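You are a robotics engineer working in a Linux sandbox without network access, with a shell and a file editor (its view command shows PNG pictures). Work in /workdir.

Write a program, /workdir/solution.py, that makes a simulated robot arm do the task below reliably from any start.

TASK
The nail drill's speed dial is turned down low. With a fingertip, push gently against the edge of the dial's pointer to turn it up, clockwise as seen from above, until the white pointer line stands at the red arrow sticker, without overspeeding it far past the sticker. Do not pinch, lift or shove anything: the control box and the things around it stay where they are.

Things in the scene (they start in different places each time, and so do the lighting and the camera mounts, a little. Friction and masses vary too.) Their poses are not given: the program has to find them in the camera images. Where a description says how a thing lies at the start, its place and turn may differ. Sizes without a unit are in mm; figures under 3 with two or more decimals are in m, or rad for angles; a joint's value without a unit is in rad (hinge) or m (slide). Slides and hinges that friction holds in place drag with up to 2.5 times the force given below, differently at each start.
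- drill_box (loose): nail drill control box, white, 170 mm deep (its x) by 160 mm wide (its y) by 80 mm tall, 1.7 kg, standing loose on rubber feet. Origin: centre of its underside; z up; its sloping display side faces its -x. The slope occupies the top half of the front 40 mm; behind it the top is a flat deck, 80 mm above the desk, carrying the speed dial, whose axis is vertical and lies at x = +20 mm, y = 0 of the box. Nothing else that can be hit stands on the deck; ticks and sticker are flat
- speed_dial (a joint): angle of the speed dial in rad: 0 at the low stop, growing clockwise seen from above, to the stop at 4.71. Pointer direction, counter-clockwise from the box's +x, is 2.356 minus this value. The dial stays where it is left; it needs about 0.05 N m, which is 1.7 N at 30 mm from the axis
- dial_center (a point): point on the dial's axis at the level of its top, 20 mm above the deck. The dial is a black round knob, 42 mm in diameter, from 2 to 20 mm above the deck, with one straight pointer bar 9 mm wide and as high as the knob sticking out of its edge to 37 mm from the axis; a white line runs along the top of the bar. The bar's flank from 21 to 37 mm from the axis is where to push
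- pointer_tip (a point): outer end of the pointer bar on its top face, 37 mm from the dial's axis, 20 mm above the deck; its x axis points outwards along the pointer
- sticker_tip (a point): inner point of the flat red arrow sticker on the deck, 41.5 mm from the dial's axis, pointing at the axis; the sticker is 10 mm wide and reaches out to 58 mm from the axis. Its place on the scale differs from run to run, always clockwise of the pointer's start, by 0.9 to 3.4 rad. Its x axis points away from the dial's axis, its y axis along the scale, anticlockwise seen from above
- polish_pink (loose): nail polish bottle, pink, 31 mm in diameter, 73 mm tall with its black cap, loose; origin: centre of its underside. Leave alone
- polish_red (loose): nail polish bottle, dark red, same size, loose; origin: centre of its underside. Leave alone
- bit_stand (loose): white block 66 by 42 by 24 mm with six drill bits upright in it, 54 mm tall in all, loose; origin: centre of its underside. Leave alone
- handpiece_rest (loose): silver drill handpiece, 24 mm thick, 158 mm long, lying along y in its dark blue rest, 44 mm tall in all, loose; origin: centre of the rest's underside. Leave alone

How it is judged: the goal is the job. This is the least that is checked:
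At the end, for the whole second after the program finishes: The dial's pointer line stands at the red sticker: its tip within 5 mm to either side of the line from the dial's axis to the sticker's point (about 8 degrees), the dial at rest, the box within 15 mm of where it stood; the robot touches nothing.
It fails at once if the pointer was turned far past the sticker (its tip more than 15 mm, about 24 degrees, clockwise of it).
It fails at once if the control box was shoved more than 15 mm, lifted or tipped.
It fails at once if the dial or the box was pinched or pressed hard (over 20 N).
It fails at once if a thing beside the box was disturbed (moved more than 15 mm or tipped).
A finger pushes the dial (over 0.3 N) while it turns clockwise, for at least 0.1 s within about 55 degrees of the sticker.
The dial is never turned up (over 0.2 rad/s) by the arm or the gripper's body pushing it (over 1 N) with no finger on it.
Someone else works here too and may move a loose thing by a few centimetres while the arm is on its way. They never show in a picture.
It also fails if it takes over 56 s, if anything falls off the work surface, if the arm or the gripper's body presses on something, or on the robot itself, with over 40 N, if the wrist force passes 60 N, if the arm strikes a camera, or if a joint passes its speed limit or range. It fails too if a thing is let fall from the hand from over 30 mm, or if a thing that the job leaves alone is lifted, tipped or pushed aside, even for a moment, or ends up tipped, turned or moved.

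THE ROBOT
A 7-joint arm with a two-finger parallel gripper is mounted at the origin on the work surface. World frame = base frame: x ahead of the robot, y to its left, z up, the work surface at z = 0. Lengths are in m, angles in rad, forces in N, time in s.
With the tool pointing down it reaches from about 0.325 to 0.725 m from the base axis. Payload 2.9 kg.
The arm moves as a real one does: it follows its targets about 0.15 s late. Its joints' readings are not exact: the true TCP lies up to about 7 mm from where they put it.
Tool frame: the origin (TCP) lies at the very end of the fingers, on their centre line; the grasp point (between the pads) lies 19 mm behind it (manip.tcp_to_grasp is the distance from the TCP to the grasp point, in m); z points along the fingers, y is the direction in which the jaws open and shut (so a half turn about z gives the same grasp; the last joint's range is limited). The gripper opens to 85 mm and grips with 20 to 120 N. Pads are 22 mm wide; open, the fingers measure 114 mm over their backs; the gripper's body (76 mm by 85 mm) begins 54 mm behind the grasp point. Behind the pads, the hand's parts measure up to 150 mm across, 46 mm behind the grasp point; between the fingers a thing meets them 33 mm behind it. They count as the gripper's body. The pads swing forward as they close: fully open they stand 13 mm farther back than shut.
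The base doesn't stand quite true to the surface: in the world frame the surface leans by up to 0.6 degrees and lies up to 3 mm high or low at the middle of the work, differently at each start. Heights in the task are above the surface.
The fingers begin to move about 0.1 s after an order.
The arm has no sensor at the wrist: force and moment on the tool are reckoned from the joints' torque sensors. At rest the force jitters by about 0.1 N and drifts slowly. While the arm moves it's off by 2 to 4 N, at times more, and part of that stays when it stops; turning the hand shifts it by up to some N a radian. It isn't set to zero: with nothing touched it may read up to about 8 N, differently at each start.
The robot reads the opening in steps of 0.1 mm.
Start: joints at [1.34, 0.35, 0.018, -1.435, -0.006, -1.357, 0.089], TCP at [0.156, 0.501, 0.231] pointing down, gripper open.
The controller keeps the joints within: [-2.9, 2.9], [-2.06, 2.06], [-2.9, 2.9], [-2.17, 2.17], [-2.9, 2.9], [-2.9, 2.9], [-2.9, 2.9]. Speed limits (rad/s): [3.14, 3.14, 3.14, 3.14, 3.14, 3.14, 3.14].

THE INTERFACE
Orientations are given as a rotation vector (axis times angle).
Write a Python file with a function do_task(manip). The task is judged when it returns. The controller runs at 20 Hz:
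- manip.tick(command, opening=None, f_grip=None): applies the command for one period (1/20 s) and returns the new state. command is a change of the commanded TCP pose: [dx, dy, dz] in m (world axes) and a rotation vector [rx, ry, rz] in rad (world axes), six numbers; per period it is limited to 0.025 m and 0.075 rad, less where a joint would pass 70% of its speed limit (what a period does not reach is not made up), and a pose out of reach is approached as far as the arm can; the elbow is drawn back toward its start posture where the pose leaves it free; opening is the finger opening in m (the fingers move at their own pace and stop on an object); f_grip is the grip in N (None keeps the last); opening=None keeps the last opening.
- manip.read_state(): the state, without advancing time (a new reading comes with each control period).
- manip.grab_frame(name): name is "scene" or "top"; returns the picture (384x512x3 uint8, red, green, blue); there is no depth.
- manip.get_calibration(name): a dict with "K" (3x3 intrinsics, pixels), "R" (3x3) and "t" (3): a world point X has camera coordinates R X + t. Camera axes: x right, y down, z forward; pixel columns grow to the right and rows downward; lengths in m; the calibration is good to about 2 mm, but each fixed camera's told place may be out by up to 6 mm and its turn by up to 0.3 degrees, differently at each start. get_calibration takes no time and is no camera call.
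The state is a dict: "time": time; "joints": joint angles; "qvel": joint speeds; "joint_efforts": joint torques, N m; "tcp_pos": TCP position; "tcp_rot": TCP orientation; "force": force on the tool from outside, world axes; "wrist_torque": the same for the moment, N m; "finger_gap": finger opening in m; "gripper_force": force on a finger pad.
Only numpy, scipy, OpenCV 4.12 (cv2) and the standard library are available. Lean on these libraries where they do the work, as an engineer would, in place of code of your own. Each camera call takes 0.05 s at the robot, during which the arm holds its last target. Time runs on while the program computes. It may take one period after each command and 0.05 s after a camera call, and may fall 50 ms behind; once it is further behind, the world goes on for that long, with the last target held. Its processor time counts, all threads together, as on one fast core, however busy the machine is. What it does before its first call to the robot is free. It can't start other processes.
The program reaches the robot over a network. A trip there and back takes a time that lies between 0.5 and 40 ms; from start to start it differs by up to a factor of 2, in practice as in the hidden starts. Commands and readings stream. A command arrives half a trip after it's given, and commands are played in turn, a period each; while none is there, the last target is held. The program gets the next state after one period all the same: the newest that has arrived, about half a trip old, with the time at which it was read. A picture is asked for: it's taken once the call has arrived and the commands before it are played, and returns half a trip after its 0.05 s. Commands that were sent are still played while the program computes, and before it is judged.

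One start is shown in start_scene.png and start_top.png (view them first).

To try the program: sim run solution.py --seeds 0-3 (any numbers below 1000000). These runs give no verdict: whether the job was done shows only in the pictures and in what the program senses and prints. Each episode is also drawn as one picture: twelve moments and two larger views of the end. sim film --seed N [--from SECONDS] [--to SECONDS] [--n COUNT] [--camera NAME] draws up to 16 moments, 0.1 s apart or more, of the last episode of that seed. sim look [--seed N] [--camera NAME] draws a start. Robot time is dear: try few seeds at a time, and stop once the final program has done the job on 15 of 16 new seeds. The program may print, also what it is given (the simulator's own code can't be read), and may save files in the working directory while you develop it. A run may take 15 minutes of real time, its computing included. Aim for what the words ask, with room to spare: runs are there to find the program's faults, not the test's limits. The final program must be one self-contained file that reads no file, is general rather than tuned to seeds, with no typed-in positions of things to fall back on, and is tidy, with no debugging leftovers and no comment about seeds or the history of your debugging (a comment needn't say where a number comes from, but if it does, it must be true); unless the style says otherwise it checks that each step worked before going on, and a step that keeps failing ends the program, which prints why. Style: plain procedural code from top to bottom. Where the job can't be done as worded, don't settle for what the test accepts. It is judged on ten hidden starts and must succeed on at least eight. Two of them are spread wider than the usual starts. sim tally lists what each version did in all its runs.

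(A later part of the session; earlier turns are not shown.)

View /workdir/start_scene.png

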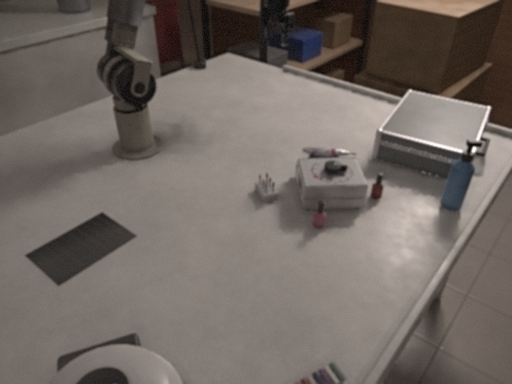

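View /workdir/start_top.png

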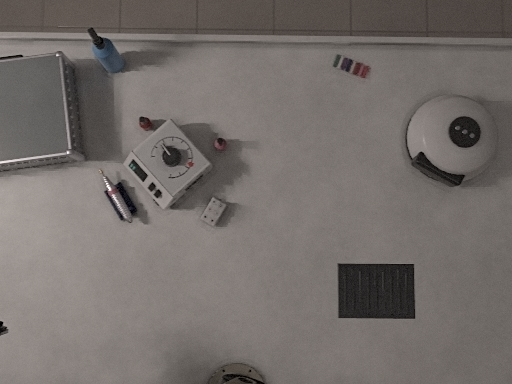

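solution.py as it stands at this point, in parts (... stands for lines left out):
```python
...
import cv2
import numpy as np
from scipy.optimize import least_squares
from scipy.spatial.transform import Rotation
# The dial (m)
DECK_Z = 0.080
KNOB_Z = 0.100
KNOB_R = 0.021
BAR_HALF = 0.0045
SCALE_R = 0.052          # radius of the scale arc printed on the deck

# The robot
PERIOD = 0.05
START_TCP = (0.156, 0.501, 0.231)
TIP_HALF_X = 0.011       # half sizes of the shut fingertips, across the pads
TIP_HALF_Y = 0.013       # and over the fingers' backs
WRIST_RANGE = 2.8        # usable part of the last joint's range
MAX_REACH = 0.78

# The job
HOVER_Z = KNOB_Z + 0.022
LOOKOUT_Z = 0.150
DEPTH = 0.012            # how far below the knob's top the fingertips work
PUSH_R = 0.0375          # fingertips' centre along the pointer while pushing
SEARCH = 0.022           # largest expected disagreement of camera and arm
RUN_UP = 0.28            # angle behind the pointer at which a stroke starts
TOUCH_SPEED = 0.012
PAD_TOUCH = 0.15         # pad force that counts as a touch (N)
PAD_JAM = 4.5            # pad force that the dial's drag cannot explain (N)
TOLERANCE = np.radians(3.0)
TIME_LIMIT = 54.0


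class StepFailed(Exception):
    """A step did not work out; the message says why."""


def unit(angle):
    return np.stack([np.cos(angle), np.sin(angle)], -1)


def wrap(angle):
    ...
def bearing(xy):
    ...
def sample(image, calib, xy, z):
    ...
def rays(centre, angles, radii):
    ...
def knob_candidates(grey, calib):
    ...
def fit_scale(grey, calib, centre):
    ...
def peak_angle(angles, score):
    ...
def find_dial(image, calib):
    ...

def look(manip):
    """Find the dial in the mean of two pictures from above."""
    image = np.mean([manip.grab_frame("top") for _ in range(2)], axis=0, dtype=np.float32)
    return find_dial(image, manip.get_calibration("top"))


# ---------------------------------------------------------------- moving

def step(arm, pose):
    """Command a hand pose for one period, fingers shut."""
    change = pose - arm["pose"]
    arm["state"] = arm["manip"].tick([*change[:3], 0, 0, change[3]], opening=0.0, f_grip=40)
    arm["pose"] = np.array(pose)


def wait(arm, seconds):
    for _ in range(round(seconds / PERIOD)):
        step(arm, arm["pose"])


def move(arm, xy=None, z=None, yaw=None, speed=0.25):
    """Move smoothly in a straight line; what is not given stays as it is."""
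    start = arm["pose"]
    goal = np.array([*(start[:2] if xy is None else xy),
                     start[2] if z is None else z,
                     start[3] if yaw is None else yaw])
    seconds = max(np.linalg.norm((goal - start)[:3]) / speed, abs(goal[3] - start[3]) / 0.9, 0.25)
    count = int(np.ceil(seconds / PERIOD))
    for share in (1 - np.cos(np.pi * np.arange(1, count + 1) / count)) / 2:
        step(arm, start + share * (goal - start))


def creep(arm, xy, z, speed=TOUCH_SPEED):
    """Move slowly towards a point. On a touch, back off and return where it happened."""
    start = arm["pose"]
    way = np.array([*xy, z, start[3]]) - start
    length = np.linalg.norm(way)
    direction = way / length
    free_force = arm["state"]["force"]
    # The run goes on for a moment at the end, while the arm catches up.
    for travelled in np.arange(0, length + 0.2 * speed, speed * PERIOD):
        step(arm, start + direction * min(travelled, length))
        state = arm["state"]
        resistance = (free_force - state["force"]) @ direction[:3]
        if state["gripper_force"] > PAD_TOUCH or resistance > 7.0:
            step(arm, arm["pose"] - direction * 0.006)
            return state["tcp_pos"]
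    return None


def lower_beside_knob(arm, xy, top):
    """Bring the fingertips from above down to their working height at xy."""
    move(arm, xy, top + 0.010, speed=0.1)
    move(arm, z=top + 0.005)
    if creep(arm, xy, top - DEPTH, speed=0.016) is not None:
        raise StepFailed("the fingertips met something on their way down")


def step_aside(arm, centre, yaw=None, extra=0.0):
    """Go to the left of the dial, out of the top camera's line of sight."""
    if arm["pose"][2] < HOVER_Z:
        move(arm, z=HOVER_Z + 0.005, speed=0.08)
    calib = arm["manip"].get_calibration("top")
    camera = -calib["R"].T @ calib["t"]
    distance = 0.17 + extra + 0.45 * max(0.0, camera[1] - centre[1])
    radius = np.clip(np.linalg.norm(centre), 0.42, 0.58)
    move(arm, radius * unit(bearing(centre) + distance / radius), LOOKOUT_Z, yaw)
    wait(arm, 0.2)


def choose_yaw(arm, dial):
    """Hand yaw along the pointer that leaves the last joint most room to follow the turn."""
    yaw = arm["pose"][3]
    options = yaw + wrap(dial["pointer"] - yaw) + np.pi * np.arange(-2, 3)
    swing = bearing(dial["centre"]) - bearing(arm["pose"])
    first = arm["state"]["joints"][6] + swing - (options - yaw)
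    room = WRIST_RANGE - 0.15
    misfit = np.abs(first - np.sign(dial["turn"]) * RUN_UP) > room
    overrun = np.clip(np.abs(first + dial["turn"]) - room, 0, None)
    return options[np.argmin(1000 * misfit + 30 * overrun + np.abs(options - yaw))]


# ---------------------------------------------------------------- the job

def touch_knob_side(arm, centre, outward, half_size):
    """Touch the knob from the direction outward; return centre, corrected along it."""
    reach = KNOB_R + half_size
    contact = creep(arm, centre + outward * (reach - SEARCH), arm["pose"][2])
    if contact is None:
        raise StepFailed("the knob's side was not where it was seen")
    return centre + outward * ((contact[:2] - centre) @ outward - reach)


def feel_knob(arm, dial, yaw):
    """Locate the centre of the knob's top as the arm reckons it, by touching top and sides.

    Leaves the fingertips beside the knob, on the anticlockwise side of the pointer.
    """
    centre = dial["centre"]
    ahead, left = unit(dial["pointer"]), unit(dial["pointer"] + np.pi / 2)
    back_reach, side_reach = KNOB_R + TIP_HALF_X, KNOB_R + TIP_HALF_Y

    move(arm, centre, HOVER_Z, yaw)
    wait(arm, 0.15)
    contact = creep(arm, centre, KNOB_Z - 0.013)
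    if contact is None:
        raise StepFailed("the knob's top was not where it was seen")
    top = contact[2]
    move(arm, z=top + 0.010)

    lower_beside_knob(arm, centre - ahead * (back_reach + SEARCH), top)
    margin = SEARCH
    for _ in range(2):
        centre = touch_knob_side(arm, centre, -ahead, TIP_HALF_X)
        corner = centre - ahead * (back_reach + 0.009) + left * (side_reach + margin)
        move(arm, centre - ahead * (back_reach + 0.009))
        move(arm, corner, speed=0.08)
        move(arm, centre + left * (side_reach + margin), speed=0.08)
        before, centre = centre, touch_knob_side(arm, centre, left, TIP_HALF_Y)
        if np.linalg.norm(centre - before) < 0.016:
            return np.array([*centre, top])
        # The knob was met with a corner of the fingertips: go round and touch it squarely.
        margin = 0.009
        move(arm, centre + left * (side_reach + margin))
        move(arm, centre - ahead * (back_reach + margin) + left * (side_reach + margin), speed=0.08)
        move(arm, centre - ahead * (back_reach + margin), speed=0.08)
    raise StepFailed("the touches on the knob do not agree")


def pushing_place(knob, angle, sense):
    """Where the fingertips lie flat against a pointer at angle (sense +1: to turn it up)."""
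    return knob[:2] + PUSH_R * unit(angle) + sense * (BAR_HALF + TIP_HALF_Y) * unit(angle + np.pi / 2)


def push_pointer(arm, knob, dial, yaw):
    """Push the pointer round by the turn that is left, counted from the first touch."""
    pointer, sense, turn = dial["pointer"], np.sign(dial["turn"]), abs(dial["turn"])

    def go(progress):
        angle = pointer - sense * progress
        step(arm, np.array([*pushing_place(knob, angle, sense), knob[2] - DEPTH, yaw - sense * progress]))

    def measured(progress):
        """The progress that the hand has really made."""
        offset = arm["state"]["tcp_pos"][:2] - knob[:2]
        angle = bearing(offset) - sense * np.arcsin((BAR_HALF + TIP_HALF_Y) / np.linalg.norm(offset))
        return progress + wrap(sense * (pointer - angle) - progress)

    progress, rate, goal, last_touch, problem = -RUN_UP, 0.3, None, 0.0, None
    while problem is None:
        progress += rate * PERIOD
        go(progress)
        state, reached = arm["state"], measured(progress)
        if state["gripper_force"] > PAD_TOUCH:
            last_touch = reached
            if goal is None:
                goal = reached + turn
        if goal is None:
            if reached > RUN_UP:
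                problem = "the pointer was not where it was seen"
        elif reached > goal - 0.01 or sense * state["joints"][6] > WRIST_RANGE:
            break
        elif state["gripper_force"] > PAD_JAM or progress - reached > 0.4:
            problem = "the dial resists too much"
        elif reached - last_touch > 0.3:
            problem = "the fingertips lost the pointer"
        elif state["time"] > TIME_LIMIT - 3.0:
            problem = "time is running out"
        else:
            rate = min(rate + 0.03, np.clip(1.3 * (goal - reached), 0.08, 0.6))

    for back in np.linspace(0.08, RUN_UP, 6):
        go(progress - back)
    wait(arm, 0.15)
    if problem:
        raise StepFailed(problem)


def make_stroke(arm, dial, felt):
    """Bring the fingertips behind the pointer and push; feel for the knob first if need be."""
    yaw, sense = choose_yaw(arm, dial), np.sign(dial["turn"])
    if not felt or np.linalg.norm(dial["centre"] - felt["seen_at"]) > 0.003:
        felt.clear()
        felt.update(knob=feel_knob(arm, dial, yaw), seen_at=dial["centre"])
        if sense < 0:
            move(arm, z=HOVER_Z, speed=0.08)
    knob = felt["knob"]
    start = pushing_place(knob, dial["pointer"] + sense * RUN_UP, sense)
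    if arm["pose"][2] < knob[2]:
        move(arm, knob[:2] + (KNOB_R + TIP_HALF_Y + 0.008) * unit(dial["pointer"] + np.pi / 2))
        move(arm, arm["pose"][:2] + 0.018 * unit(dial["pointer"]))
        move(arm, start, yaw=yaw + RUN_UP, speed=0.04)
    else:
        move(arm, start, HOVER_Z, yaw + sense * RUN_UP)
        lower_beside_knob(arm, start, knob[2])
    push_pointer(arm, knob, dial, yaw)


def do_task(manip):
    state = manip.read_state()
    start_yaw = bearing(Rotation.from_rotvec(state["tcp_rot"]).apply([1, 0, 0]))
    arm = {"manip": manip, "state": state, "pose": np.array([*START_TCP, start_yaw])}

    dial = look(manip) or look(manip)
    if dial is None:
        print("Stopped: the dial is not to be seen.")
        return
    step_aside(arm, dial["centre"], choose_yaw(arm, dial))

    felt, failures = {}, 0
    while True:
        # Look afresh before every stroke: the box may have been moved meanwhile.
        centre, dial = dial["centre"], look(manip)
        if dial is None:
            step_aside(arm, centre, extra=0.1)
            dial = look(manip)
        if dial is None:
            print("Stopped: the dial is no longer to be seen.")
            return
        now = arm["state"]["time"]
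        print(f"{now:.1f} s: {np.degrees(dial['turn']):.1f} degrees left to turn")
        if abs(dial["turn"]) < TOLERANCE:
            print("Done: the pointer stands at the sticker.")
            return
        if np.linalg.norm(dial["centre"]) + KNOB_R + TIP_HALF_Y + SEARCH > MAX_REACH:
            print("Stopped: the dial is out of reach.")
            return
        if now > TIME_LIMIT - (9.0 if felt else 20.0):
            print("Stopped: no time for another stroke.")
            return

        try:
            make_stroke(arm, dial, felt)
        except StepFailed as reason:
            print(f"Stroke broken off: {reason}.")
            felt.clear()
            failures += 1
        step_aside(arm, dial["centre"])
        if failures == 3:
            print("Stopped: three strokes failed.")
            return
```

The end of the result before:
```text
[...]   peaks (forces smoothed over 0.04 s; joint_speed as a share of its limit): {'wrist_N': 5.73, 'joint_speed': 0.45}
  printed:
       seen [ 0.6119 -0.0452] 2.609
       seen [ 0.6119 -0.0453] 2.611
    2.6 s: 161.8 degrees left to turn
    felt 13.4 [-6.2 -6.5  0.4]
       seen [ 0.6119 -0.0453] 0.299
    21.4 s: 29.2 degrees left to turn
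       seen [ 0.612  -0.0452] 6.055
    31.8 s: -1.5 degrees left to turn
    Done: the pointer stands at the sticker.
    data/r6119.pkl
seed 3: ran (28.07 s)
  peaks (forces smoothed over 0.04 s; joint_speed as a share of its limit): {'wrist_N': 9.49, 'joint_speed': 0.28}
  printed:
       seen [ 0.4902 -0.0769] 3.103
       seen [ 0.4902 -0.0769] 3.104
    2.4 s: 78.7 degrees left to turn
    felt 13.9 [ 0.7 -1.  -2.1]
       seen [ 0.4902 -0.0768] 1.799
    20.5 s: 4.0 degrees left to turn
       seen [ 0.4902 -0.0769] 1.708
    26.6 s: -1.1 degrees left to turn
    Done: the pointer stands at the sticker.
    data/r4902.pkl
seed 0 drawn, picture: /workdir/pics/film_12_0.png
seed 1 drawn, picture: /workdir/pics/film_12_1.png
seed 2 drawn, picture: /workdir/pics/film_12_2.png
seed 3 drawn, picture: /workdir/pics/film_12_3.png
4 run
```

```bash
cd /workdir; cat > an.py <<'E'
import pickle,sys,numpy as np
from scipy.spatial.transform import Rotation as Rot
from solution import unit,wrap,bearing
np.set_printoptions(precision=1,suppress=True,linewidth=200)
for f in sys.argv[2:]:
    G=pickle.load(open(f,'rb')); k=G['knob'][-1]; print(f,[round(d['pointer'],3) for d in G['d']])
    prev=None
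    for i,(tg,p,s) in enumerate(G['s']):
        x=Rot.from_rotvec(s['tcp_rot']).apply([1,0,0]); y=bearing(x); o=s['tcp_pos']-k
        loc=np.array([o[:2]@unit(y),o[:2]@unit(y+np.pi/2),o[2]])*1e3
        if (tg=='go' and i%int(sys.argv[1])==0) or (tg!='go' and s['gripper_force']>0):
            print(tg,'%.2f'%s['time'],'yaw %.3f'%y,'lag %.3f'%wrap(y-p[3]),loc,'pad %.2f'%s['gripper_force'],s['force'],'q7 %.2f'%s['joints'][6])
E
python3 an.py 3 data/r6037.pkl data/r4912.pkl
```

View /workdir/pics/film_12_1.png

```text
data/r6037.pkl [np.float64(0.903), np.float64(0.902), np.float64(5.044), np.float64(4.911)]
creep 5.10 yaw 0.895 lag -0.007 [ 3.8 15.1  0. ] pad 0.89 [-1.4 -1.2  1. ] q7 -0.60
creep 5.15 yaw 0.896 lag -0.006 [ 3.8 15.1 -0.1] pad 2.00 [-1.6 -1.2  4. ] q7 -0.60
move 5.20 yaw 0.896 lag -0.006 [ 3.8 15.1 -0. ] pad 1.85 [-1.5 -1.1  3.9] q7 -0.60
move 5.25 yaw 0.896 lag -0.006 [ 3.8 15.1 -0. ] pad 2.22 [-1.7 -1.1  4.5] q7 -0.60
move 5.30 yaw 0.896 lag -0.006 [ 3.8 15.1 -0.1] pad 2.35 [-0.4 -0.8  4.6] q7 -0.60
move 5.35 yaw 0.896 lag -0.006 [ 3.6 15.2 -0. ] pad 1.43 [ 2.9 -0.2  2.6] q7 -0.60
creep 9.20 yaw 0.895 lag -0.006 [-32.3  14.9 -11.7] pad 0.01 [-1.8 -3.5  0.7] q7 -0.62
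creep 9.25 yaw 0.894 lag -0.008 [-32.1  14.8 -11.8] pad 0.52 [-2.6 -4.1  0.9] q7 -0.62
creep 9.30 yaw 0.890 lag -0.012 [-32.1  14.6 -11.8] pad 1.03 [-3.7 -3.9  1.6] q7 -0.62
move 9.35 yaw 0.890 lag -0.012 [-32.1  14.5 -11.8] pad 0.92 [-4.  -3.5  1.4] q7 -0.62
move 9.40 yaw 0.894 lag -0.008 [-32.1  14.6 -11.9] pad 0.95 [-3.9 -3.5  1.4] q7 -0.62
move 9.45 yaw 0.896 lag -0.006 [-32.3  14.9 -12.4] pad 0.03 [-1.6 -3.2  1.4] q7 -0.62
creep 14.15 yaw 0.895 lag -0.007 [  0.   34.  -11.7] pad 0.22 [-1.  -1.3 -0.4] q7 -0.56
creep 14.20 yaw 0.896 lag -0.006 [ -0.1  33.9 -11.8] pad 0.47 [-1.2 -0.4 -0.2] q7 -0.56
move 14.25 yaw 0.896 lag -0.006 [ -0.1  34.  -11.8] pad 0.34 [-1.2 -0.7 -0.2] q7 -0.56
move 14.30 yaw 0.895 lag -0.007 [ -0.   34.1 -11.8] pad 0.06 [-1.  -1.6 -0.6] q7 -0.56
go 15.30 yaw 1.151 lag -0.001 [ 38.3  21.7 -10.7] pad 0.00 [-1.5 -2.2 -1.8] q7 -0.76
go 15.45 yaw 1.145 lag 0.038 [ 38.8  18.8 -11.1] pad 0.00 [-0.9 -2.5 -1.2] q7 -0.76
go 15.60 yaw 1.106 lag 0.044 [ 37.8  17.3 -11.3] pad 0.00 [-1.4 -2.7 -1.7] q7 -0.72
go 15.75 yaw 1.059 lag 0.042 [ 37.3  17.2 -11.6] pad 0.00 [-2.2 -2.1 -1.6] q7 -0.68
go 15.90 yaw 1.013 lag 0.041 [ 37.4  17.5 -11.7] pad 0.00 [-2.9 -2.2 -2.2] q7 -0.64
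go 16.05 yaw 0.968 lag 0.041 [ 37.6  17.7 -11.7] pad 0.00 [-3.5 -2.6 -1.2] q7 -0.60
go 16.20 yaw 0.923 lag 0.041 [ 37.7  17.9 -11.7] pad 0.00 [-3.6 -3.1 -0.9] q7 -0.56
go 16.35 yaw 0.878 lag 0.046 [ 37.5  19.  -11.8] pad 0.23 [-3.7 -2.6 -0.8] q7 -0.52
go 16.50 yaw 0.818 lag 0.049 [ 37.2  20.4 -11.9] pad 1.52 [-6.  -1.5  0.4] q7 -0.47
go 16.65 yaw 0.756 lag 0.063 [ 37.2  20.7 -11.9] pad 1.56 [-6.2 -0.4  1. ] q7 -0.41
go 16.80 yaw 0.681 lag 0.076 [ 37.1  20.8 -11.9] pad 1.59 [-6.3 -1.   1.1] q7 -0.34
go 16.95 yaw 0.595 lag 0.081 [ 37.1  21.  -11.9] pad 1.61 [-6.3 -0.   0.5] q7 -0.27
go 17.10 yaw 0.506 lag 0.082 [ 37.1  21.2 -11.9] pad 1.62 [-5.7  0.5  0.6] q7 -0.19
go 17.25 yaw 0.416 lag 0.082 [ 37.   21.4 -11.9] pad 1.65 [-5.3  1.8  0.7] q7 -0.11
go 17.40 yaw 0.327 lag 0.082 [ 37.   21.6 -11.9] pad 1.69 [-4.2  1.5 -0.1] q7 -0.03
go 17.55 yaw 0.237 lag 0.083 [ 37.1  21.8 -11.9] pad 1.72 [-4.2  2.  -0.2] q7 0.05
go 17.70 yaw 0.147 lag 0.083 [ 37.2  22.  -11.9] pad 1.67 [-4.3  2.7 -1. ] q7 0.13
go 17.85 yaw 0.058 lag 0.083 [ 37.2  22.4 -11.9] pad 1.61 [-3.7  3.6  0.3] q7 0.21
go 18.00 yaw -0.031 lag 0.085 [ 37.   23.1 -11.8] pad 1.67 [-4.2  3.2 -0. ] q7 0.29
go 18.15 yaw -0.120 lag 0.086 [ 36.7  24.1 -11.7] pad 1.78 [-2.7  2.5 -0.2] q7 0.38
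go 18.30 yaw -0.208 lag 0.087 [ 36.4  24.8 -11.7] pad 2.01 [-1.2  2.2 -0.6] q7 0.46
go 18.45 yaw -0.286 lag 0.100 [ 36.5  24.4 -11.5] pad 2.24 [-1.4  2.5 -1. ] q7 0.52
go 18.60 yaw -0.376 lag 0.100 [ 36.4  24.1 -11.3] pad 2.07 [ 0.8  2.7 -1.7] q7 0.61
go 18.75 yaw -0.466 lag 0.099 [ 36.3  23.7 -10.9] pad 1.93 [ 1.6  1.7 -2.3] q7 0.69
go 18.90 yaw -0.556 lag 0.099 [ 36.2  23.8 -10.5] pad 1.72 [ 0.7  1.2 -2.2] q7 0.77
go 19.05 yaw -0.646 lag 0.099 [ 36.1  24.2 -10.1] pad 1.62 [ 0.6  1.2 -2.7] q7 0.85
go 19.20 yaw -0.736 lag 0.099 [ 36.5  23.8 -10.7] pad 2.42 [1.2 1.  1.7] q7 0.93
go 19.35 yaw -0.827 lag 0.099 [ 37.   23.4 -11.4] pad 3.43 [2.4 1.5 6.7] q7 1.01
go 19.50 yaw -0.917 lag 0.098 [ 37.3  23.3 -11.4] pad 3.59 [2.2 0.3 7.6] q7 1.10
go 19.65 yaw -1.008 lag 0.097 [ 37.7  23.  -11.4] pad 3.60 [1.8 0.8 7.3] q7 1.18
go 19.80 yaw -1.100 lag 0.091 [ 38.2  22.4 -11.5] pad 3.46 [0.7 0.5 7.2] q7 1.26
go 19.95 yaw -1.185 lag 0.074 [ 38.5  22.2 -11.4] pad 3.38 [0.8 0.5 7.3] q7 1.34
go 20.10 yaw -1.254 lag 0.055 [ 38.8  22.2 -11.5] pad 3.30 [0.1 0.9 6.6] q7 1.40
go 20.25 yaw -1.309 lag 0.039 [ 39.   22.1 -11.4] pad 3.19 [0.  1.1 6.5] q7 1.45
go 20.40 yaw -1.363 lag 0.011 [ 39.   22.4 -11.4] pad 3.11 [0.3 1.6 5.8] q7 1.51
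go 20.55 yaw -1.393 lag 0.000 [ 39.1  22.4 -11.5] pad 3.04 [0.7 1.4 6.4] q7 1.54
go 20.70 yaw -1.414 lag -0.006 [ 39.1  22.5 -11.4] pad 3.05 [0.7 0.7 7.2] q7 1.56
go 20.85 yaw -1.429 lag -0.009 [ 39.1  22.5 -11.5] pad 3.04 [0.4 0.3 7. ] q7 1.58
go 21.00 yaw -1.442 lag -0.010 [ 39.1  22.5 -11.5] pad 3.04 [0.7 0.5 7.1] q7 1.60
go 21.15 yaw -1.454 lag -0.010 [ 39.1  22.6 -11.5] pad 3.03 [0.8 0.1 6.7] q7 1.61
go 21.30 yaw -1.466 lag -0.010 [ 39.1  22.6 -11.5] pad 3.03 [0.9 0.6 7. ] q7 1.63
go 21.45 yaw -1.466 lag -0.126 [ 39.2  22.4 -11.6] pad 2.30 [-0.3  0.3  5.9] q7 1.63
go 21.60 yaw -1.374 lag -0.154 [ 39.5  19.8 -14.1] pad 0.49 [-1.8 -0.2  0.8] q7 1.55
go 26.38 yaw -0.971 lag 0.003 [ 37.4  18.  -11.5] pad 0.00 [-2.5  0.8 -0.3] q7 1.24
go 26.52 yaw -0.989 lag 0.030 [ 38.4  17.7 -11.8] pad 0.00 [-2.5  1.  -0.8] q7 1.25
go 26.68 yaw -1.032 lag 0.032 [ 40.6  16.7 -12.6] pad 0.00 [-2.7  0.7 -0.5] q7 1.29
go 26.82 yaw -1.078 lag 0.031 [ 40.6  16.6 -13.6] pad 0.00 [-2.6  0.7 -0. ] q7 1.32
go 26.98 yaw -1.121 lag 0.032 [ 39.3  16.9 -14.7] pad 0.00 [-2.7  0.5 -0.8] q7 1.36
go 27.12 yaw -1.164 lag 0.035 [ 37.5  17.3 -14.6] pad 0.00 [-2.2 -0.2 -1. ] q7 1.40
go 27.27 yaw -1.207 lag 0.037 [ 36.4  18.  -13. ] pad 0.00 [-2.2  0.1 -2.2] q7 1.44
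go 27.43 yaw -1.251 lag 0.038 [ 35.5  18.2 -12.2] pad 0.00 [-2.4  0.9 -2.1] q7 1.48
go 27.57 yaw -1.295 lag 0.039 [ 34.9  18.2 -11.9] pad 0.00 [-2.8  0.8 -1.9] q7 1.52
go 27.73 yaw -1.349 lag 0.030 [ 35.7  18.6 -11.7] pad 0.52 [-1.8  2.2 -1.2] q7 1.57
go 27.88 yaw -1.387 lag 0.017 [ 35.7  19.  -11.6] pad 1.25 [ 0.1  3.9 -2.1] q7 1.61
go 28.02 yaw -1.413 lag 0.008 [ 35.9  18.5 -11.6] pad 1.22 [ 0.2  4.5 -1.6] q7 1.63
go 28.18 yaw -1.431 lag 0.003 [ 36.   18.3 -11.7] pad 1.24 [ 0.8  4.2 -1.8] q7 1.65
go 28.32 yaw -1.444 lag 0.002 [ 36.   18.1 -11.6] pad 1.30 [ 1.4  3.3 -2. ] q7 1.66
go 28.48 yaw -1.457 lag 0.001 [ 36.1  17.9 -11.7] pad 1.26 [ 1.3  3.5 -1.6] q7 1.67
go 28.62 yaw -1.429 lag -0.132 [ 37.   17.1 -12. ] pad 0.17 [-1.6  1.8 -1.3] q7 1.65
go 28.77 yaw -1.326 lag -0.148 [ 38.9  14.8 -11.7] pad 0.00 [-2.8  0.5 -1.9] q7 1.56
data/r4912.pkl [np.float64(4.865), np.float64(4.867), np.float64(2.042), np.float64(2.111)]
creep 4.78 yaw 1.726 lag 0.000 [ 5.7 -3.5  0. ] pad 2.39 [-1.2  2.6  1. ] q7 -1.57
creep 4.83 yaw 1.726 lag 0.000 [ 5.7 -3.5 -0. ] pad 2.92 [-1.1  2.7  3. ] q7 -1.57
move 4.88 yaw 1.726 lag 0.000 [ 5.7 -3.5 -0. ] pad 3.01 [-1.2  2.8  3.3] q7 -1.57
move 4.93 yaw 1.726 lag 0.000 [ 5.7 -3.5 -0. ] pad 3.30 [-1.1  3.   3.8] q7 -1.57
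move 4.98 yaw 1.726 lag 0.000 [ 5.8 -3.5 -0.1] pad 3.39 [-0.9  3.1  3.9] q7 -1.57
move 5.03 yaw 1.726 lag 0.000 [ 5.7 -3.3  0.1] pad 0.90 [ 2.3  2.9 -1.1] q7 -1.57
creep 9.73 yaw 1.723 lag -0.003 [ 32.   -3.5 -11.7] pad 0.85 [-1.1  4.1 -3. ] q7 -1.49
creep 9.78 yaw 1.718 lag -0.008 [ 32.   -3.3 -11.7] pad 1.19 [-1.1  4.6 -2.7] q7 -1.49
move 9.83 yaw 1.718 lag -0.008 [ 32.   -3.3 -11.7] pad 0.64 [-0.9  3.7 -2.8] q7 -1.49
move 9.88 yaw 1.718 lag -0.008 [ 32.1  -3.3 -11.7] pad 0.26 [-0.4  2.6 -3. ] q7 -1.49
creep 13.68 yaw 1.724 lag -0.002 [ -0.4 -34.  -11.7] pad 0.37 [ 1.2  2.5 -3.6] q7 -1.55
creep 13.73 yaw 1.724 lag -0.002 [ -0.4 -33.9 -11.5] pad 0.91 [ 2.8  2.5 -3.4] q7 -1.55
move 13.78 yaw 1.724 lag -0.002 [ -0.3 -33.9 -11.4] pad 0.65 [ 2.6  2.6 -3.6] q7 -1.55
move 13.83 yaw 1.724 lag -0.002 [ -0.4 -33.9 -11.4] pad 0.74 [ 1.9  2.3 -4.3] q7 -1.55
go 14.88 yaw 1.974 lag 0.013 [-40.8 -19.3 -13.6] pad 0.00 [-0.5  0.9 -3.8] q7 -1.85
go 15.03 yaw 1.963 lag 0.047 [-38.7 -18.4 -12.9] pad 0.00 [-0.5  1.4 -3.8] q7 -1.83
go 15.18 yaw 1.928 lag 0.057 [-35.8 -18.6 -12.1] pad 0.00 [-1.3  1.  -3.3] q7 -1.80
go 15.33 yaw 1.880 lag 0.054 [-36.4 -18.  -11.8] pad 0.00 [-0.7  1.4 -3.2] q7 -1.76
go 15.48 yaw 1.833 lag 0.052 [-36.9 -17.8 -11.7] pad 0.00 [-1.4  1.6 -3.5] q7 -1.72
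go 15.63 yaw 1.786 lag 0.050 [-37.1 -17.7 -11.7] pad 0.00 [ 0.4  1.6 -3.8] q7 -1.68
go 15.78 yaw 1.741 lag 0.050 [-37.2 -17.6 -11.7] pad 0.00 [ 1.   2.5 -4.1] q7 -1.64
go 15.93 yaw 1.695 lag 0.050 [-37.1 -18.2 -11.6] pad 0.70 [ 2.2  3.8 -4.7] q7 -1.60
go 16.08 yaw 1.647 lag 0.061 [-37.  -18.7 -11.5] pad 1.46 [ 4.5  3.8 -5.5] q7 -1.56
go 16.23 yaw 1.589 lag 0.075 [-37.1 -18.6 -11.5] pad 1.46 [ 4.5  3.6 -4.8] q7 -1.51
go 16.38 yaw 1.519 lag 0.090 [-37.1 -18.6 -11.5] pad 1.46 [ 3.9  2.9 -4.8] q7 -1.45
go 16.53 yaw 1.436 lag 0.097 [-37.1 -18.6 -11.5] pad 1.46 [ 5.6  2.7 -5.5] q7 -1.37
go 16.68 yaw 1.347 lag 0.099 [-37.2 -18.6 -11.5] pad 1.44 [ 5.2  2.9 -5.9] q7 -1.29
go 16.83 yaw 1.257 lag 0.099 [-37.2 -18.7 -11.4] pad 1.43 [ 6.1  2.6 -6.1] q7 -1.21
go 16.98 yaw 1.166 lag 0.098 [-37.3 -18.8 -11.4] pad 1.41 [ 7.   1.2 -5.5] q7 -1.13
go 17.13 yaw 1.076 lag 0.098 [-37.4 -18.9 -11.3] pad 1.40 [ 7.   1.4 -4.1] q7 -1.04
go 17.28 yaw 0.985 lag 0.097 [-37.5 -19.2 -11.2] pad 1.39 [ 7.5  1.  -4.9] q7 -0.95
go 17.43 yaw 0.894 lag 0.096 [-37.6 -19.6 -11.1] pad 1.42 [ 7.5 -0.4 -4.6] q7 -0.87
go 17.58 yaw 0.803 lag 0.095 [-37.7 -20.2 -11. ] pad 1.44 [ 6.9 -1.  -5.7] q7 -0.78
go 17.73 yaw 0.711 lag 0.093 [-38.  -21.1 -10.9] pad 1.43 [ 6.8  0.1 -5.1] q7 -0.69
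go 17.88 yaw 0.619 lag 0.090 [-38.3 -22.3 -10.7] pad 1.51 [ 7.2  0.1 -4.5] q7 -0.60
go 18.03 yaw 0.528 lag 0.090 [-38.2 -22.6 -10.7] pad 1.55 [ 8.5 -1.3 -2.4] q7 -0.51
go 18.18 yaw 0.438 lag 0.090 [-38.1 -22.9 -10.7] pad 1.61 [ 8.2 -1.8 -3.4] q7 -0.42
go 18.33 yaw 0.348 lag 0.089 [-37.9 -23.3 -10.8] pad 1.68 [ 8.  -4.3 -3.2] q7 -0.32
go 18.48 yaw 0.259 lag 0.091 [-37.6 -24.1 -10.7] pad 1.55 [ 8.1 -4.5 -2.4] q7 -0.23
go 18.63 yaw 0.172 lag 0.093 [-37.3 -25.1 -10.5] pad 1.54 [ 7.5 -4.4 -3.2] q7 -0.14
go 18.78 yaw 0.081 lag 0.093 [-37.  -25.5 -10.6] pad 1.75 [ 6.1 -4.7 -2.7] q7 -0.04
go 18.93 yaw -0.009 lag 0.093 [-36.7 -25.8 -10.6] pad 2.01 [ 6.1 -6.7 -2.2] q7 0.05
go 19.08 yaw -0.099 lag 0.093 [-36.6 -26.  -10.7] pad 2.11 [ 5.8 -7.4 -1.8] q7 0.15
go 19.23 yaw -0.189 lag 0.093 [-36.6 -26.  -10.7] pad 2.16 [ 4.6 -6.  -1.4] q7 0.24
go 19.38 yaw -0.277 lag 0.095 [-36.3 -26.  -10.6] pad 2.51 [ 1.4 -7.3 -2.3] q7 0.34
go 19.53 yaw -0.356 lag 0.105 [-36.3 -25.5 -10.5] pad 2.59 [ 0.8 -6.8 -2. ] q7 0.42
go 19.68 yaw -0.446 lag 0.105 [-36.3 -25.3 -10.3] pad 2.45 [-0.3 -6.1 -1.8] q7 0.52
go 19.83 yaw -0.538 lag 0.103 [-36.6 -24.9 -10.2] pad 1.93 [ 1.1 -6.7 -3.4] q7 0.62
go 19.98 yaw -0.634 lag 0.098 [-36.3 -25.8 -10.6] pad 2.38 [ 0.5 -7.1 -0.2] q7 0.72
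go 20.13 yaw -0.720 lag 0.101 [-36.6 -25.2 -10.7] pad 2.62 [-0.3 -6.1  0.4] q7 0.81
go 20.28 yaw -0.810 lag 0.100 [-36.7 -24.7 -10.7] pad 2.84 [-1.9 -6.8  0.3] q7 0.90
go 20.43 yaw -0.897 lag 0.088 [-36.7 -24.4 -10.7] pad 3.09 [-1.8 -6.8  0.9] q7 0.99
go 20.58 yaw -0.970 lag 0.071 [-37.  -23.6 -10.7] pad 2.82 [-0.9 -6.3  0.4] q7 1.07
go 20.73 yaw -1.028 lag 0.053 [-37.1 -23.3 -10.5] pad 2.38 [-0.6 -5.9 -0.9] q7 1.14
go 20.88 yaw -1.074 lag 0.035 [-37.3 -22.9 -10.5] pad 2.41 [-1.7 -6.9 -0.7] q7 1.19
go 21.03 yaw -1.104 lag 0.020 [-38.1 -20.1 -10.7] pad 2.75 [-1.8 -5.9  1. ] q7 1.22
go 21.18 yaw -1.093 lag -0.129 [-38.7 -17.6 -11.3] pad 3.62 [-2.2 -6.5  6.7] q7 1.23
go 21.33 yaw -0.989 lag -0.144 [-38.6 -14.7 -12.3] pad 0.00 [ 2.4 -3.1 -2.5] q7 1.13
go 25.38 yaw -1.385 lag -0.020 [-37.8  17.4 -11.6] pad 0.00 [ 1.3 -5.4 -3.1] q7 1.59
go 25.53 yaw -1.368 lag -0.049 [-37.7  17.  -13.2] pad 0.00 [ 1.1 -5.5 -2.2] q7 1.58
go 25.68 yaw -1.329 lag -0.054 [-37.8  16.5 -14.7] pad 0.00 [ 2.  -5.6 -2.5] q7 1.55
go 25.83 yaw -1.285 lag -0.055 [-37.8  17.  -13.3] pad 0.00 [ 2.2 -5.5 -2.2] q7 1.51
go 25.98 yaw -1.240 lag -0.055 [-37.8  17.3 -12.3] pad 0.00 [ 2.6 -5.5 -1.9] q7 1.47
go 26.13 yaw -1.194 lag -0.055 [-37.8  17.4 -11.9] pad 0.00 [ 3.1 -5.5 -2.2] q7 1.43
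go 26.28 yaw -1.149 lag -0.055 [-37.8  17.5 -11.8] pad 0.00 [ 2.9 -5.3 -3.2] q7 1.39
go 26.43 yaw -1.103 lag -0.054 [-37.7  17.9 -11.6] pad 0.55 [ 3.7 -5.7 -3.4] q7 1.35
go 26.58 yaw -1.058 lag -0.021 [-37.6  18.9 -11.5] pad 1.73 [ 5.9 -5.  -5. ] q7 1.31
go 26.73 yaw -1.041 lag -0.016 [-37.7  18.4 -11.5] pad 1.74 [ 6.1 -5.  -4.9] q7 1.30
go 26.88 yaw -1.030 lag 0.068 [-37.8  18.  -11.6] pad 1.74 [ 6.  -5.2 -4.6] q7 1.29
go 27.03 yaw -1.086 lag 0.132 [-37.6  16.  -11. ] pad 0.14 [ 2.7 -4.8 -3.3] q7 1.34
```

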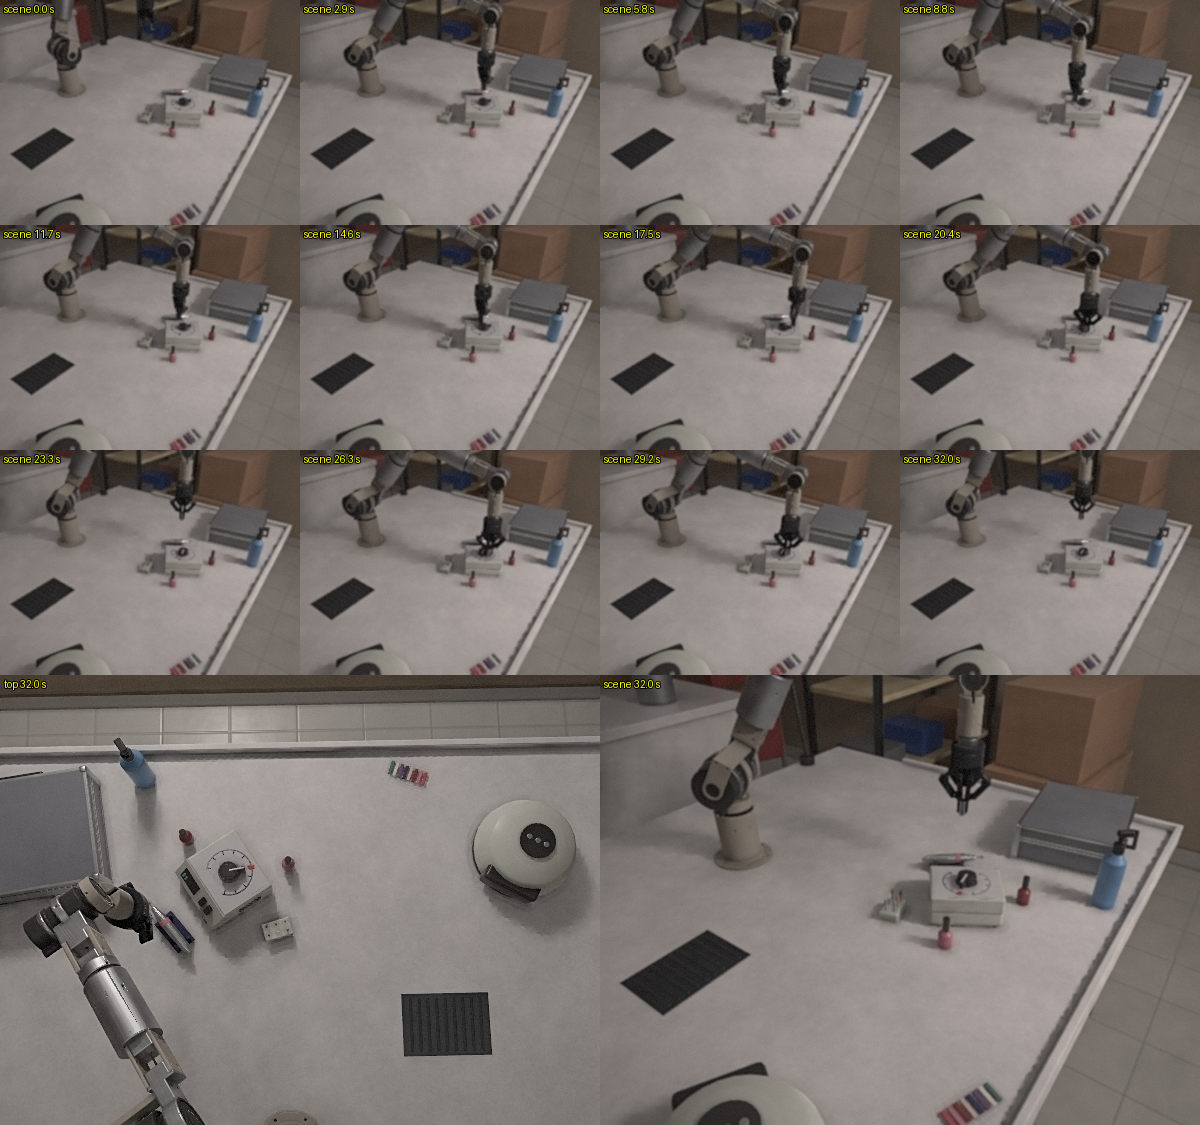

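```bash
cd /workdir; (cat solution.py; cat <<'E'

def do_task(manip):
    state = manip.read_state()
    arm = {"manip": manip, "state": state, "pose": np.array([*START_TCP, bearing(Rotation.from_rotvec(state["tcp_rot"]).apply([1, 0, 0]))])}
    dial=look(manip); yaw=choose_yaw(arm,dial); step_aside(arm,dial['centre'],yaw)
    k=feel_knob(arm,dial,yaw); left=unit(dial['pointer']+np.pi/2); ah=unit(dial['pointer'])
    for da,dep,lat in [(0,12,0),(0,6,0),(0,16,0),(0,12,7),(0,12,-7),(0,12,14),(20,12,0),(45,12,0),(70,12,0),(90,12,0),(90,6,0),(90,16,0),(90,12,7),(90,12,-7),(90,12,14),(90,12,-14),(180,12,0)]:
        move(arm,arm['pose'][:2]+left*.002)
        move(arm,k[:2]+left*.042+ah*lat/1e3,k[2]-dep/1e3,yaw-np.radians(da),speed=.05)
        c=creep(arm,k[:2]+left*.02+ah*lat/1e3,k[2]-dep/1e3)
        o=(c-k)*1e3; print(da,dep,lat,'->',round(o[:2]@left-21,1),round(o[:2]@ah,1),round(o[2],1),round(arm['state']['gripper_force'],2),round(arm['state']['time'],1))
        if arm['state']['time']>52: break
    move(arm,z=.14)
E
) > probe4.py; sim run probe4.py --seeds 3
```

```text
seed 3: ran (44.94 s)
  peaks (forces smoothed over 0.04 s; joint_speed as a share of its limit): {'wrist_N': 9.42, 'joint_speed': 0.4}
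  printed:
    0 12 0 -> 12.6 -1.4 -11.3 0.62 15.2
    0 6 0 -> 6.2 -0.1 -5.6 0.31 17.2
    0 16 0 -> 13.2 0.2 -16.5 0.77 18.7
    0 12 7 -> 12.9 7.3 -11.7 1.03 20.1
    0 12 -7 -> 12.8 -8.3 -11.7 0.5 21.6
    0 12 14 -> 11.6 14.1 -11.7 0.52 23.4
    20 12 0 -> 14.2 -1.0 -11.4 0.48 24.8
    45 12 0 -> 13.0 -1.1 -12.1 0.67 26.5
    70 12 0 -> 11.9 -1.1 -12.8 0.87 28.2
    90 12 0 -> 10.7 -0.4 -13.2 0.17 29.9
    90 6 0 -> 10.6 -0.3 -5.1 0.4 31.5
    90 16 0 -> 10.7 0.5 -17.7 0.69 33.1
    90 12 7 -> 10.7 7.4 -11.7 0.64 34.7
    90 12 -7 -> 10.6 -7.6 -12.6 0.52 36.4
    90 12 14 -> 9.1 14.1 -11.7 0.48 38.4
    90 12 -14 -> 9.2 -13.6 -12.9 0.37 40.5
    180 12 0 -> 13.2 -0.1 -11.7 0.53 43.4
seed 3 drawn, picture: /workdir/pics/film_13_3.png
1 run
```

```bash
cd /workdir; python3 - <<'E'
s=open('solution.py').read()
head=s[:s.index('# The robot\n')]
mid=s[s.index('class StepFailed'):s.index('# ---------------------------------------------------------------- moving')]
consts='''# The robot
PERIOD = 0.05
START_TCP = (0.156, 0.501, 0.231)
TIP_HALF_X = 0.0108      # half size of the shut fingertips across the pads
TIP_HALF_Y = 0.013       # half size over the fingers' backs
TIP_FLAT = 0.0063        # half width of the flat formed by the shut pads' edges
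WRIST_RANGE = 2.72       # usable part of the last joint's range
MAX_REACH = 0.78

# The job
HOVER_Z = KNOB_Z + 0.022
LOOKOUT_Z = 0.150
DEPTH = 0.014            # how far below the knob's top the fingertips work
PUSH_R = 0.036           # the fingertips' centre along the pointer while pushing
SEARCH = 0.022           # largest expected disagreement of camera and arm
RUN_UP = 0.28            # angle behind the pointer at which a stroke starts
STROKE_SHARE = 0.97      # a stroke aims a little short, so as not to overspeed
PAD_TOUCH = 0.15         # pad force that counts as a touch (N)
PAD_JAM = 6.0            # pad force that the dial's drag cannot explain (N)
TOLERANCE = np.radians(3.0)
DEADLINE = 51.0          # no pushing after this time (s)


'''
rest='''# ---------------------------------------------------------------- moving

def step(arm, pose):
    """Command a hand pose for one period, fingers shut."""
    change = pose - arm["pose"]
    arm["state"] = arm["manip"].tick([*change[:3], 0, 0, change[3]], opening=0.0, f_grip=40)
    arm["pose"] = np.array(pose)


def wait(arm, seconds):
    for _ in range(round(seconds / PERIOD)):
        step(arm, arm["pose"])


def move(arm, xy=None, z=None, yaw=None, speed=0.25):
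    """Move smoothly in a straight line; what is not given stays as it is."""
    start = arm["pose"]
    goal = np.array([*(start[:2] if xy is None else xy),
                     start[2] if z is None else z,
                     start[3] if yaw is None else yaw])
    way = goal - start
    seconds = max(np.hypot(np.linalg.norm(way[:3]) / speed, way[3] / 0.9), 0.25)
    count = int(np.ceil(seconds / PERIOD))
    for share in (1 - np.cos(np.pi * np.arange(1, count + 1) / count)) / 2:
        step(arm, start + share * way)


def creep(arm, xy, z, speed):
    """Move slowly towards a point. On a touch, back off and return where it happened."""
    start = arm["pose"]
    way = np.array([*xy, z, start[3]]) - start
    length = np.linalg.norm(way)
    direction = way / length
    free_force = arm["state"]["force"]
    # The last periods hold the end point while the arm catches up.
    for travelled in np.arange(0, length + 0.2 * speed, speed * PERIOD):
        step(arm, start + direction * min(travelled, length))
        state = arm["state"]
        resistance = (free_force - state["force"]) @ direction[:3]
        if state["gripper_force"] > PAD_TOUCH or resistance > 7.0:
            step(arm, arm["pose"] - direction * 0.008)
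            wait(arm, 0.15)
            return state["tcp_pos"]
    return None


def lower_beside_knob(arm, xy, top):
    """Pass over the knob, whose top is at height top, and come down to working depth at xy."""
    if arm["pose"][2] < top + 0.010:
        move(arm, z=top + 0.012, speed=0.08)
    move(arm, xy, top + 0.012, speed=0.12)
    move(arm, z=top + 0.005)
    if creep(arm, xy, top - DEPTH, 0.016) is not None:
        raise StepFailed("the fingertips met something on their way down")


def step_aside(arm, centre, yaw=None, extra=0.0):
    """Go to the left of the dial, out of the top camera's line of sight.

    The last joint is held, or set so that the hand would have the given yaw over the dial.
    """
    if arm["pose"][2] < HOVER_Z:
        move(arm, z=HOVER_Z + 0.005, speed=0.08)
    if yaw is None:
        yaw = arm["pose"][3] + bearing(centre) - bearing(arm["pose"])
    calib = arm["manip"].get_calibration("top")
    camera = -calib["R"].T @ calib["t"]
    radius = np.clip(np.linalg.norm(centre), 0.42, 0.58)
    swing = (0.17 + extra + 0.45 * max(0.0, camera[1] - centre[1])) / radius
    move(arm, radius * unit(bearing(centre) + swing), LOOKOUT_Z, yaw + swing)
    wait(arm, 0.2)
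    if np.linalg.norm(arm["state"]["tcp_pos"] - arm["pose"][:3]) > 0.02:
        raise StepFailed("the arm does not follow its commands")


def choose_yaw(arm, dial):
    """Hand yaw along the pointer from which the last joint can follow most of the turn."""
    yaw = arm["pose"][3]
    options = yaw + wrap(dial["pointer"] - yaw) + np.pi * np.arange(-2, 3)
    swing = bearing(dial["centre"]) - bearing(arm["pose"])
    wrist = arm["state"]["joints"][6] + swing - (options - yaw)
    room = WRIST_RANGE - 0.1
    cannot_start = np.maximum(np.abs(wrist), np.abs(wrist - np.sign(dial["turn"]) * RUN_UP)) > room
    overrun = np.clip(np.abs(wrist + dial["turn"]) - room, 0, None)
    return options[np.argmin(1000 * cannot_start + 30 * overrun + np.abs(options - yaw))]


# ---------------------------------------------------------------- the job

def touch_knob_side(arm, centre, top, outward, half_size):
    """Touch the knob from the direction outward; return how far that way it is from centre."""
    reach = KNOB_R + half_size
    lower_beside_knob(arm, centre + outward * (reach + SEARCH), top)
    contact = creep(arm, centre + outward * (reach - SEARCH), top - DEPTH, 0.014)
    if contact is None:
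        raise StepFailed("the knob's side was not where it was seen")
    return (contact[:2] - centre) @ outward - reach


def feel_knob(arm, dial, yaw):
    """The centre of the knob's top as the arm reckons it, from a touch on top and two sides.

    Leaves the fingertips beside the knob, on the anticlockwise side of the pointer.
    """
    centre = dial["centre"]
    back, left = -unit(dial["pointer"]), unit(dial["pointer"] + np.pi / 2)

    move(arm, centre, HOVER_Z, yaw)
    wait(arm, 0.15)
    if arm["state"]["finger_gap"] > 0.002:
        raise StepFailed("the fingers did not shut")
    contact = creep(arm, centre, KNOB_Z - 0.013, 0.010)
    if contact is None:
        raise StepFailed("the knob's top was not where it was seen")
    top = contact[2]

    centre = centre + back * touch_knob_side(arm, centre, top, back, TIP_HALF_X)
    sideways = touch_knob_side(arm, centre, top, left, TIP_HALF_Y)
    if abs(sideways) > SEARCH:
        raise StepFailed("the knob is too far from where it was seen")
    # Well off centre, the touch from the back met the round knob late, with a corner.
    late = KNOB_R - np.sqrt(KNOB_R ** 2 - max(0.0, abs(sideways) - TIP_FLAT) ** 2)
    return np.array([*(centre + left * sideways + back * late), top])


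def pushing_place(knob, angle, sense):
    """Where the fingertips lie flat against a pointer at angle (sense +1: to turn it up)."""
    return knob[:2] + PUSH_R * unit(angle) + sense * (BAR_HALF + TIP_HALF_Y) * unit(angle + np.pi / 2)


def get_behind_pointer(arm, knob, dial, yaw):
    """Bring the fingertips to the start of a stroke."""
    pointer, sense = dial["pointer"], np.sign(dial["turn"])
    start = pushing_place(knob, pointer + sense * RUN_UP, sense)
    beside_knob = arm["pose"][2] < knob[2]
    if beside_knob and sense > 0:
        move(arm, arm["pose"][:2] + 0.018 * unit(pointer), speed=0.05)
        move(arm, start, yaw=yaw + RUN_UP, speed=0.04)
        return
    if beside_knob:
        move(arm, z=HOVER_Z, speed=0.08)
    move(arm, start, HOVER_Z, yaw + sense * RUN_UP)
    lower_beside_knob(arm, start, knob[2])


def push_pointer(arm, knob, dial, yaw):
    """Push the pointer round by the turn that is left, counted from the first touch.

    The hand trails its commands under load, so progress is judged by where it really is.
    The stroke ends early if the last joint runs out of range.
    """
    pointer, sense = dial["pointer"], np.sign(dial["turn"])
    commanded, rate = -RUN_UP, 0.3
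    goal, last_touch, problem = None, None, None

    while problem is None:
        commanded += rate * PERIOD
        place = pushing_place(knob, pointer - sense * commanded, sense)
        step(arm, np.array([*place, knob[2] - DEPTH, yaw - sense * commanded]))

        state = arm["state"]
        offset = state["tcp_pos"][:2] - knob[:2]
        angle = bearing(offset) - sense * np.arcsin((BAR_HALF + TIP_HALF_Y) / np.linalg.norm(offset))
        reached = commanded + wrap(sense * (pointer - angle) - commanded)
        if state["gripper_force"] > PAD_TOUCH:
            last_touch = reached
            if goal is None:
                goal = reached + STROKE_SHARE * abs(dial["turn"])

        if sense * state["joints"][6] > WRIST_RANGE:
            break
        if state["time"] > DEADLINE:
            problem = "time is running out"
        elif state["gripper_force"] > PAD_JAM or commanded - reached > 0.5:
            problem = "the dial resists too much"
        elif goal is None:
            if reached > RUN_UP:
                problem = "the pointer was not where it was seen"
        elif reached > goal - 0.01:
            break
        elif reached - last_touch > 0.3:
            problem = "the fingertips lost the pointer"
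        else:
            rate = min(rate + 0.03, np.clip(1.3 * (goal - reached), 0.08, 0.6))

    for retreat in np.linspace(0.1, RUN_UP + max(0.0, commanded - reached), 7):
        place = pushing_place(knob, pointer - sense * (commanded - retreat), sense)
        step(arm, np.array([*place, knob[2] - DEPTH, yaw - sense * (commanded - retreat)]))
    wait(arm, 0.15)
    if problem:
        raise StepFailed(problem)


def turn_dial(arm):
    """Look and push in turn until the pointer is seen at the sticker."""
    manip = arm["manip"]
    dial = look(manip) or look(manip)
    if dial is None:
        raise StepFailed("the dial is not to be seen")
    step_aside(arm, dial["centre"], choose_yaw(arm, dial))

    knob, failures = None, 0
    while True:
        # Look afresh before every stroke: the box may have been moved meanwhile.
        centre, dial = dial["centre"], look(manip)
        if dial is None:
            step_aside(arm, centre, extra=0.1)
            dial = look(manip)
        if dial is None:
            raise StepFailed("the dial is no longer to be seen")
        now = arm["state"]["time"]
        print(f"{now:.1f} s: {np.degrees(dial['turn']):.1f} degrees left to turn")
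        if abs(dial["turn"]) < TOLERANCE:
            return

        shift = np.linalg.norm(dial["centre"] - centre)
        if shift > 0.002:
            print(f"The dial's axis has moved by {1000 * shift:.0f} mm.")
            knob = None
        if failures == 3:
            raise StepFailed("three strokes were broken off")
        if np.linalg.norm(dial["centre"]) + KNOB_R + TIP_HALF_Y + SEARCH > MAX_REACH:
            raise StepFailed("the dial is out of reach")
        if now + (17.0 if knob is None else 5.0) > DEADLINE:
            raise StepFailed("there is no time for another stroke")

        try:
            yaw = choose_yaw(arm, dial)
            if knob is None:
                knob = feel_knob(arm, dial, yaw)
            get_behind_pointer(arm, knob, dial, yaw)
            push_pointer(arm, knob, dial, yaw)
        except StepFailed as reason:
            print(f"Stroke broken off: {reason}.")
            knob, failures = None, failures + 1
        step_aside(arm, dial["centre"])


def do_task(manip):
    state = manip.read_state()
    yaw = bearing(Rotation.from_rotvec(state["tcp_rot"]).apply([1, 0, 0]))
    arm = {"manip": manip, "state": state, "pose": np.array([*START_TCP, yaw])}
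    try:
        turn_dial(arm)
        print("Done: the pointer stands at the sticker.")
    except StepFailed as reason:
        print(f"Stopped: {reason}.")
'''
open('solution.py','w').write(head+consts+mid+rest)
E
rm data/r*.pkl; cat solution.py wrap_tail.py > dev.py; sim run dev.py --seeds 1-2 | grep -v drawn;  sim run dev.py --seeds 11-16 | grep -v drawn
```

```text
seed 1: ran (32.57 s)
  peaks (forces smoothed over 0.04 s; joint_speed as a share of its limit): {'wrist_N': 5.85, 'joint_speed': 0.23}
  printed:
       seen [0.6037 0.1356] 0.903
       seen [0.6037 0.1356] 0.902
    2.0 s: 130.2 degrees left to turn
    felt 15.7 [  8.1 -13.7   0.2]
       seen [0.6037 0.1356] 4.999
    24.1 s: 5.0 degrees left to turn
       seen [0.6037 0.1356] 4.916
    31.1 s: 0.2 degrees left to turn
    Done: the pointer stands at the sticker.
    data/r6037.pkl
seed 2: ran (35.04 s)
  peaks (forces smoothed over 0.04 s; joint_speed as a share of its limit): {'wrist_N': 4.56, 'joint_speed': 0.45}
  printed:
       seen [ 0.6119 -0.0452] 2.609
       seen [ 0.6119 -0.0453] 2.609
    3.1 s: 161.7 degrees left to turn
    felt 15.3 [-6.1 -6.9  0.5]
       seen [ 0.6119 -0.0452] 0.38
    23.3 s: 33.2 degrees left to turn
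       seen [ 0.6119 -0.0452] 6.082
    33.6 s: 0.2 degrees left to turn
    Done: the pointer stands at the sticker.
    data/r6119.pkl
2 run
seed 11: ran (24.75 s)
  peaks (forces smoothed over 0.04 s; joint_speed as a share of its limit): {'wrist_N': 5.08, 'joint_speed': 0.23}
  printed:
       seen [ 0.5183 -0.047 ] 3.327
       seen [ 0.5184 -0.0468] 3.337
    2.6 s: 142.0 degrees left to turn
    felt 14.6 [ 8.9 -4.9 -1.8]
       seen [ 0.5183 -0.0468] 0.906
    23.3 s: 2.4 degrees left to turn
    Done: the pointer stands at the sticker.
    data/r5182.pkl
seed 12: ran (30.67 s)
  peaks (forces smoothed over 0.04 s; joint_speed as a share of its limit): {'wrist_N': 7.9, 'joint_speed': 0.24}
  printed:
       seen [0.5957 0.1733] 3.435
       seen [0.5957 0.1733] 3.436
    2.1 s: 142.9 degrees left to turn
    felt 14.1 [ 2.4 -8.1  1.7]
       seen [0.5957 0.1732] 1.009
    22.6 s: 3.9 degrees left to turn
       seen [0.5957 0.1732] 0.932
    29.2 s: -0.5 degrees left to turn
    Done: the pointer stands at the sticker.
    data/r5957.pkl
seed 13: ran (43.62 s)
  peaks (forces smoothed over 0.04 s; joint_speed as a share of its limit): {'wrist_N': 5.03, 'joint_speed': 0.46}
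  printed:
       seen [0.6784 0.0075] 5.715
       seen [0.6785 0.0076] 5.711
    3.1 s: 157.8 degrees left to turn
    felt 16.6 [-2.7 -8.1  0.5]
       seen [0.6784 0.0076] 3.677
    24.9 s: 41.3 degrees left to turn
       seen [0.6785 0.0076] 2.882
    35.1 s: -4.3 degrees left to turn
       seen [0.6784 0.0075] 2.952
    42.2 s: -0.3 degrees left to turn
    Done: the pointer stands at the sticker.
    data/r6784.pkl
seed 14: ran (25.11 s)
  peaks (forces smoothed over 0.04 s; joint_speed as a share of its limit): {'wrist_N': 5.04, 'joint_speed': 0.37}
  printed:
       seen [ 0.4349 -0.1348] 4.209
       seen [ 0.4349 -0.1348] 4.21
    2.4 s: 110.1 degrees left to turn
    felt 15.4 [ 3.3 -9.2  0.7]
       seen [ 0.4349 -0.1348] 2.267
    23.6 s: -1.2 degrees left to turn
    Done: the pointer stands at the sticker.
    data/r4349.pkl
seed 15: ran (23.79 s)
  peaks (forces smoothed over 0.04 s; joint_speed as a share of its limit): {'wrist_N': 4.28, 'joint_speed': 0.37}
  printed:
       seen [0.6308 0.0726] 1.497
       seen [0.6301 0.0729] 1.466
    2.3 s: 99.3 degrees left to turn
    felt 14.8 [ 4.  -9.3 -0.5]
       seen [0.6307 0.0729] 6.042
    22.4 s: 1.6 degrees left to turn
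    Done: the pointer stands at the sticker.
    data/r6308.pkl
seed 16: ran (25.28 s)
  peaks (forces smoothed over 0.04 s; joint_speed as a share of its limit): {'wrist_N': 7.48, 'joint_speed': 0.36}
  printed:
       seen [0.5375 0.0183] 1.36
       seen [0.5375 0.0184] 1.361
    2.3 s: 138.2 degrees left to turn
    felt 15.2 [4.5 0.4 3.4]
       seen [0.5374 0.0184] 5.24
    23.9 s: 0.6 degrees left to turn
    Done: the pointer stands at the sticker.
    data/r5374.pkl
6 run
```

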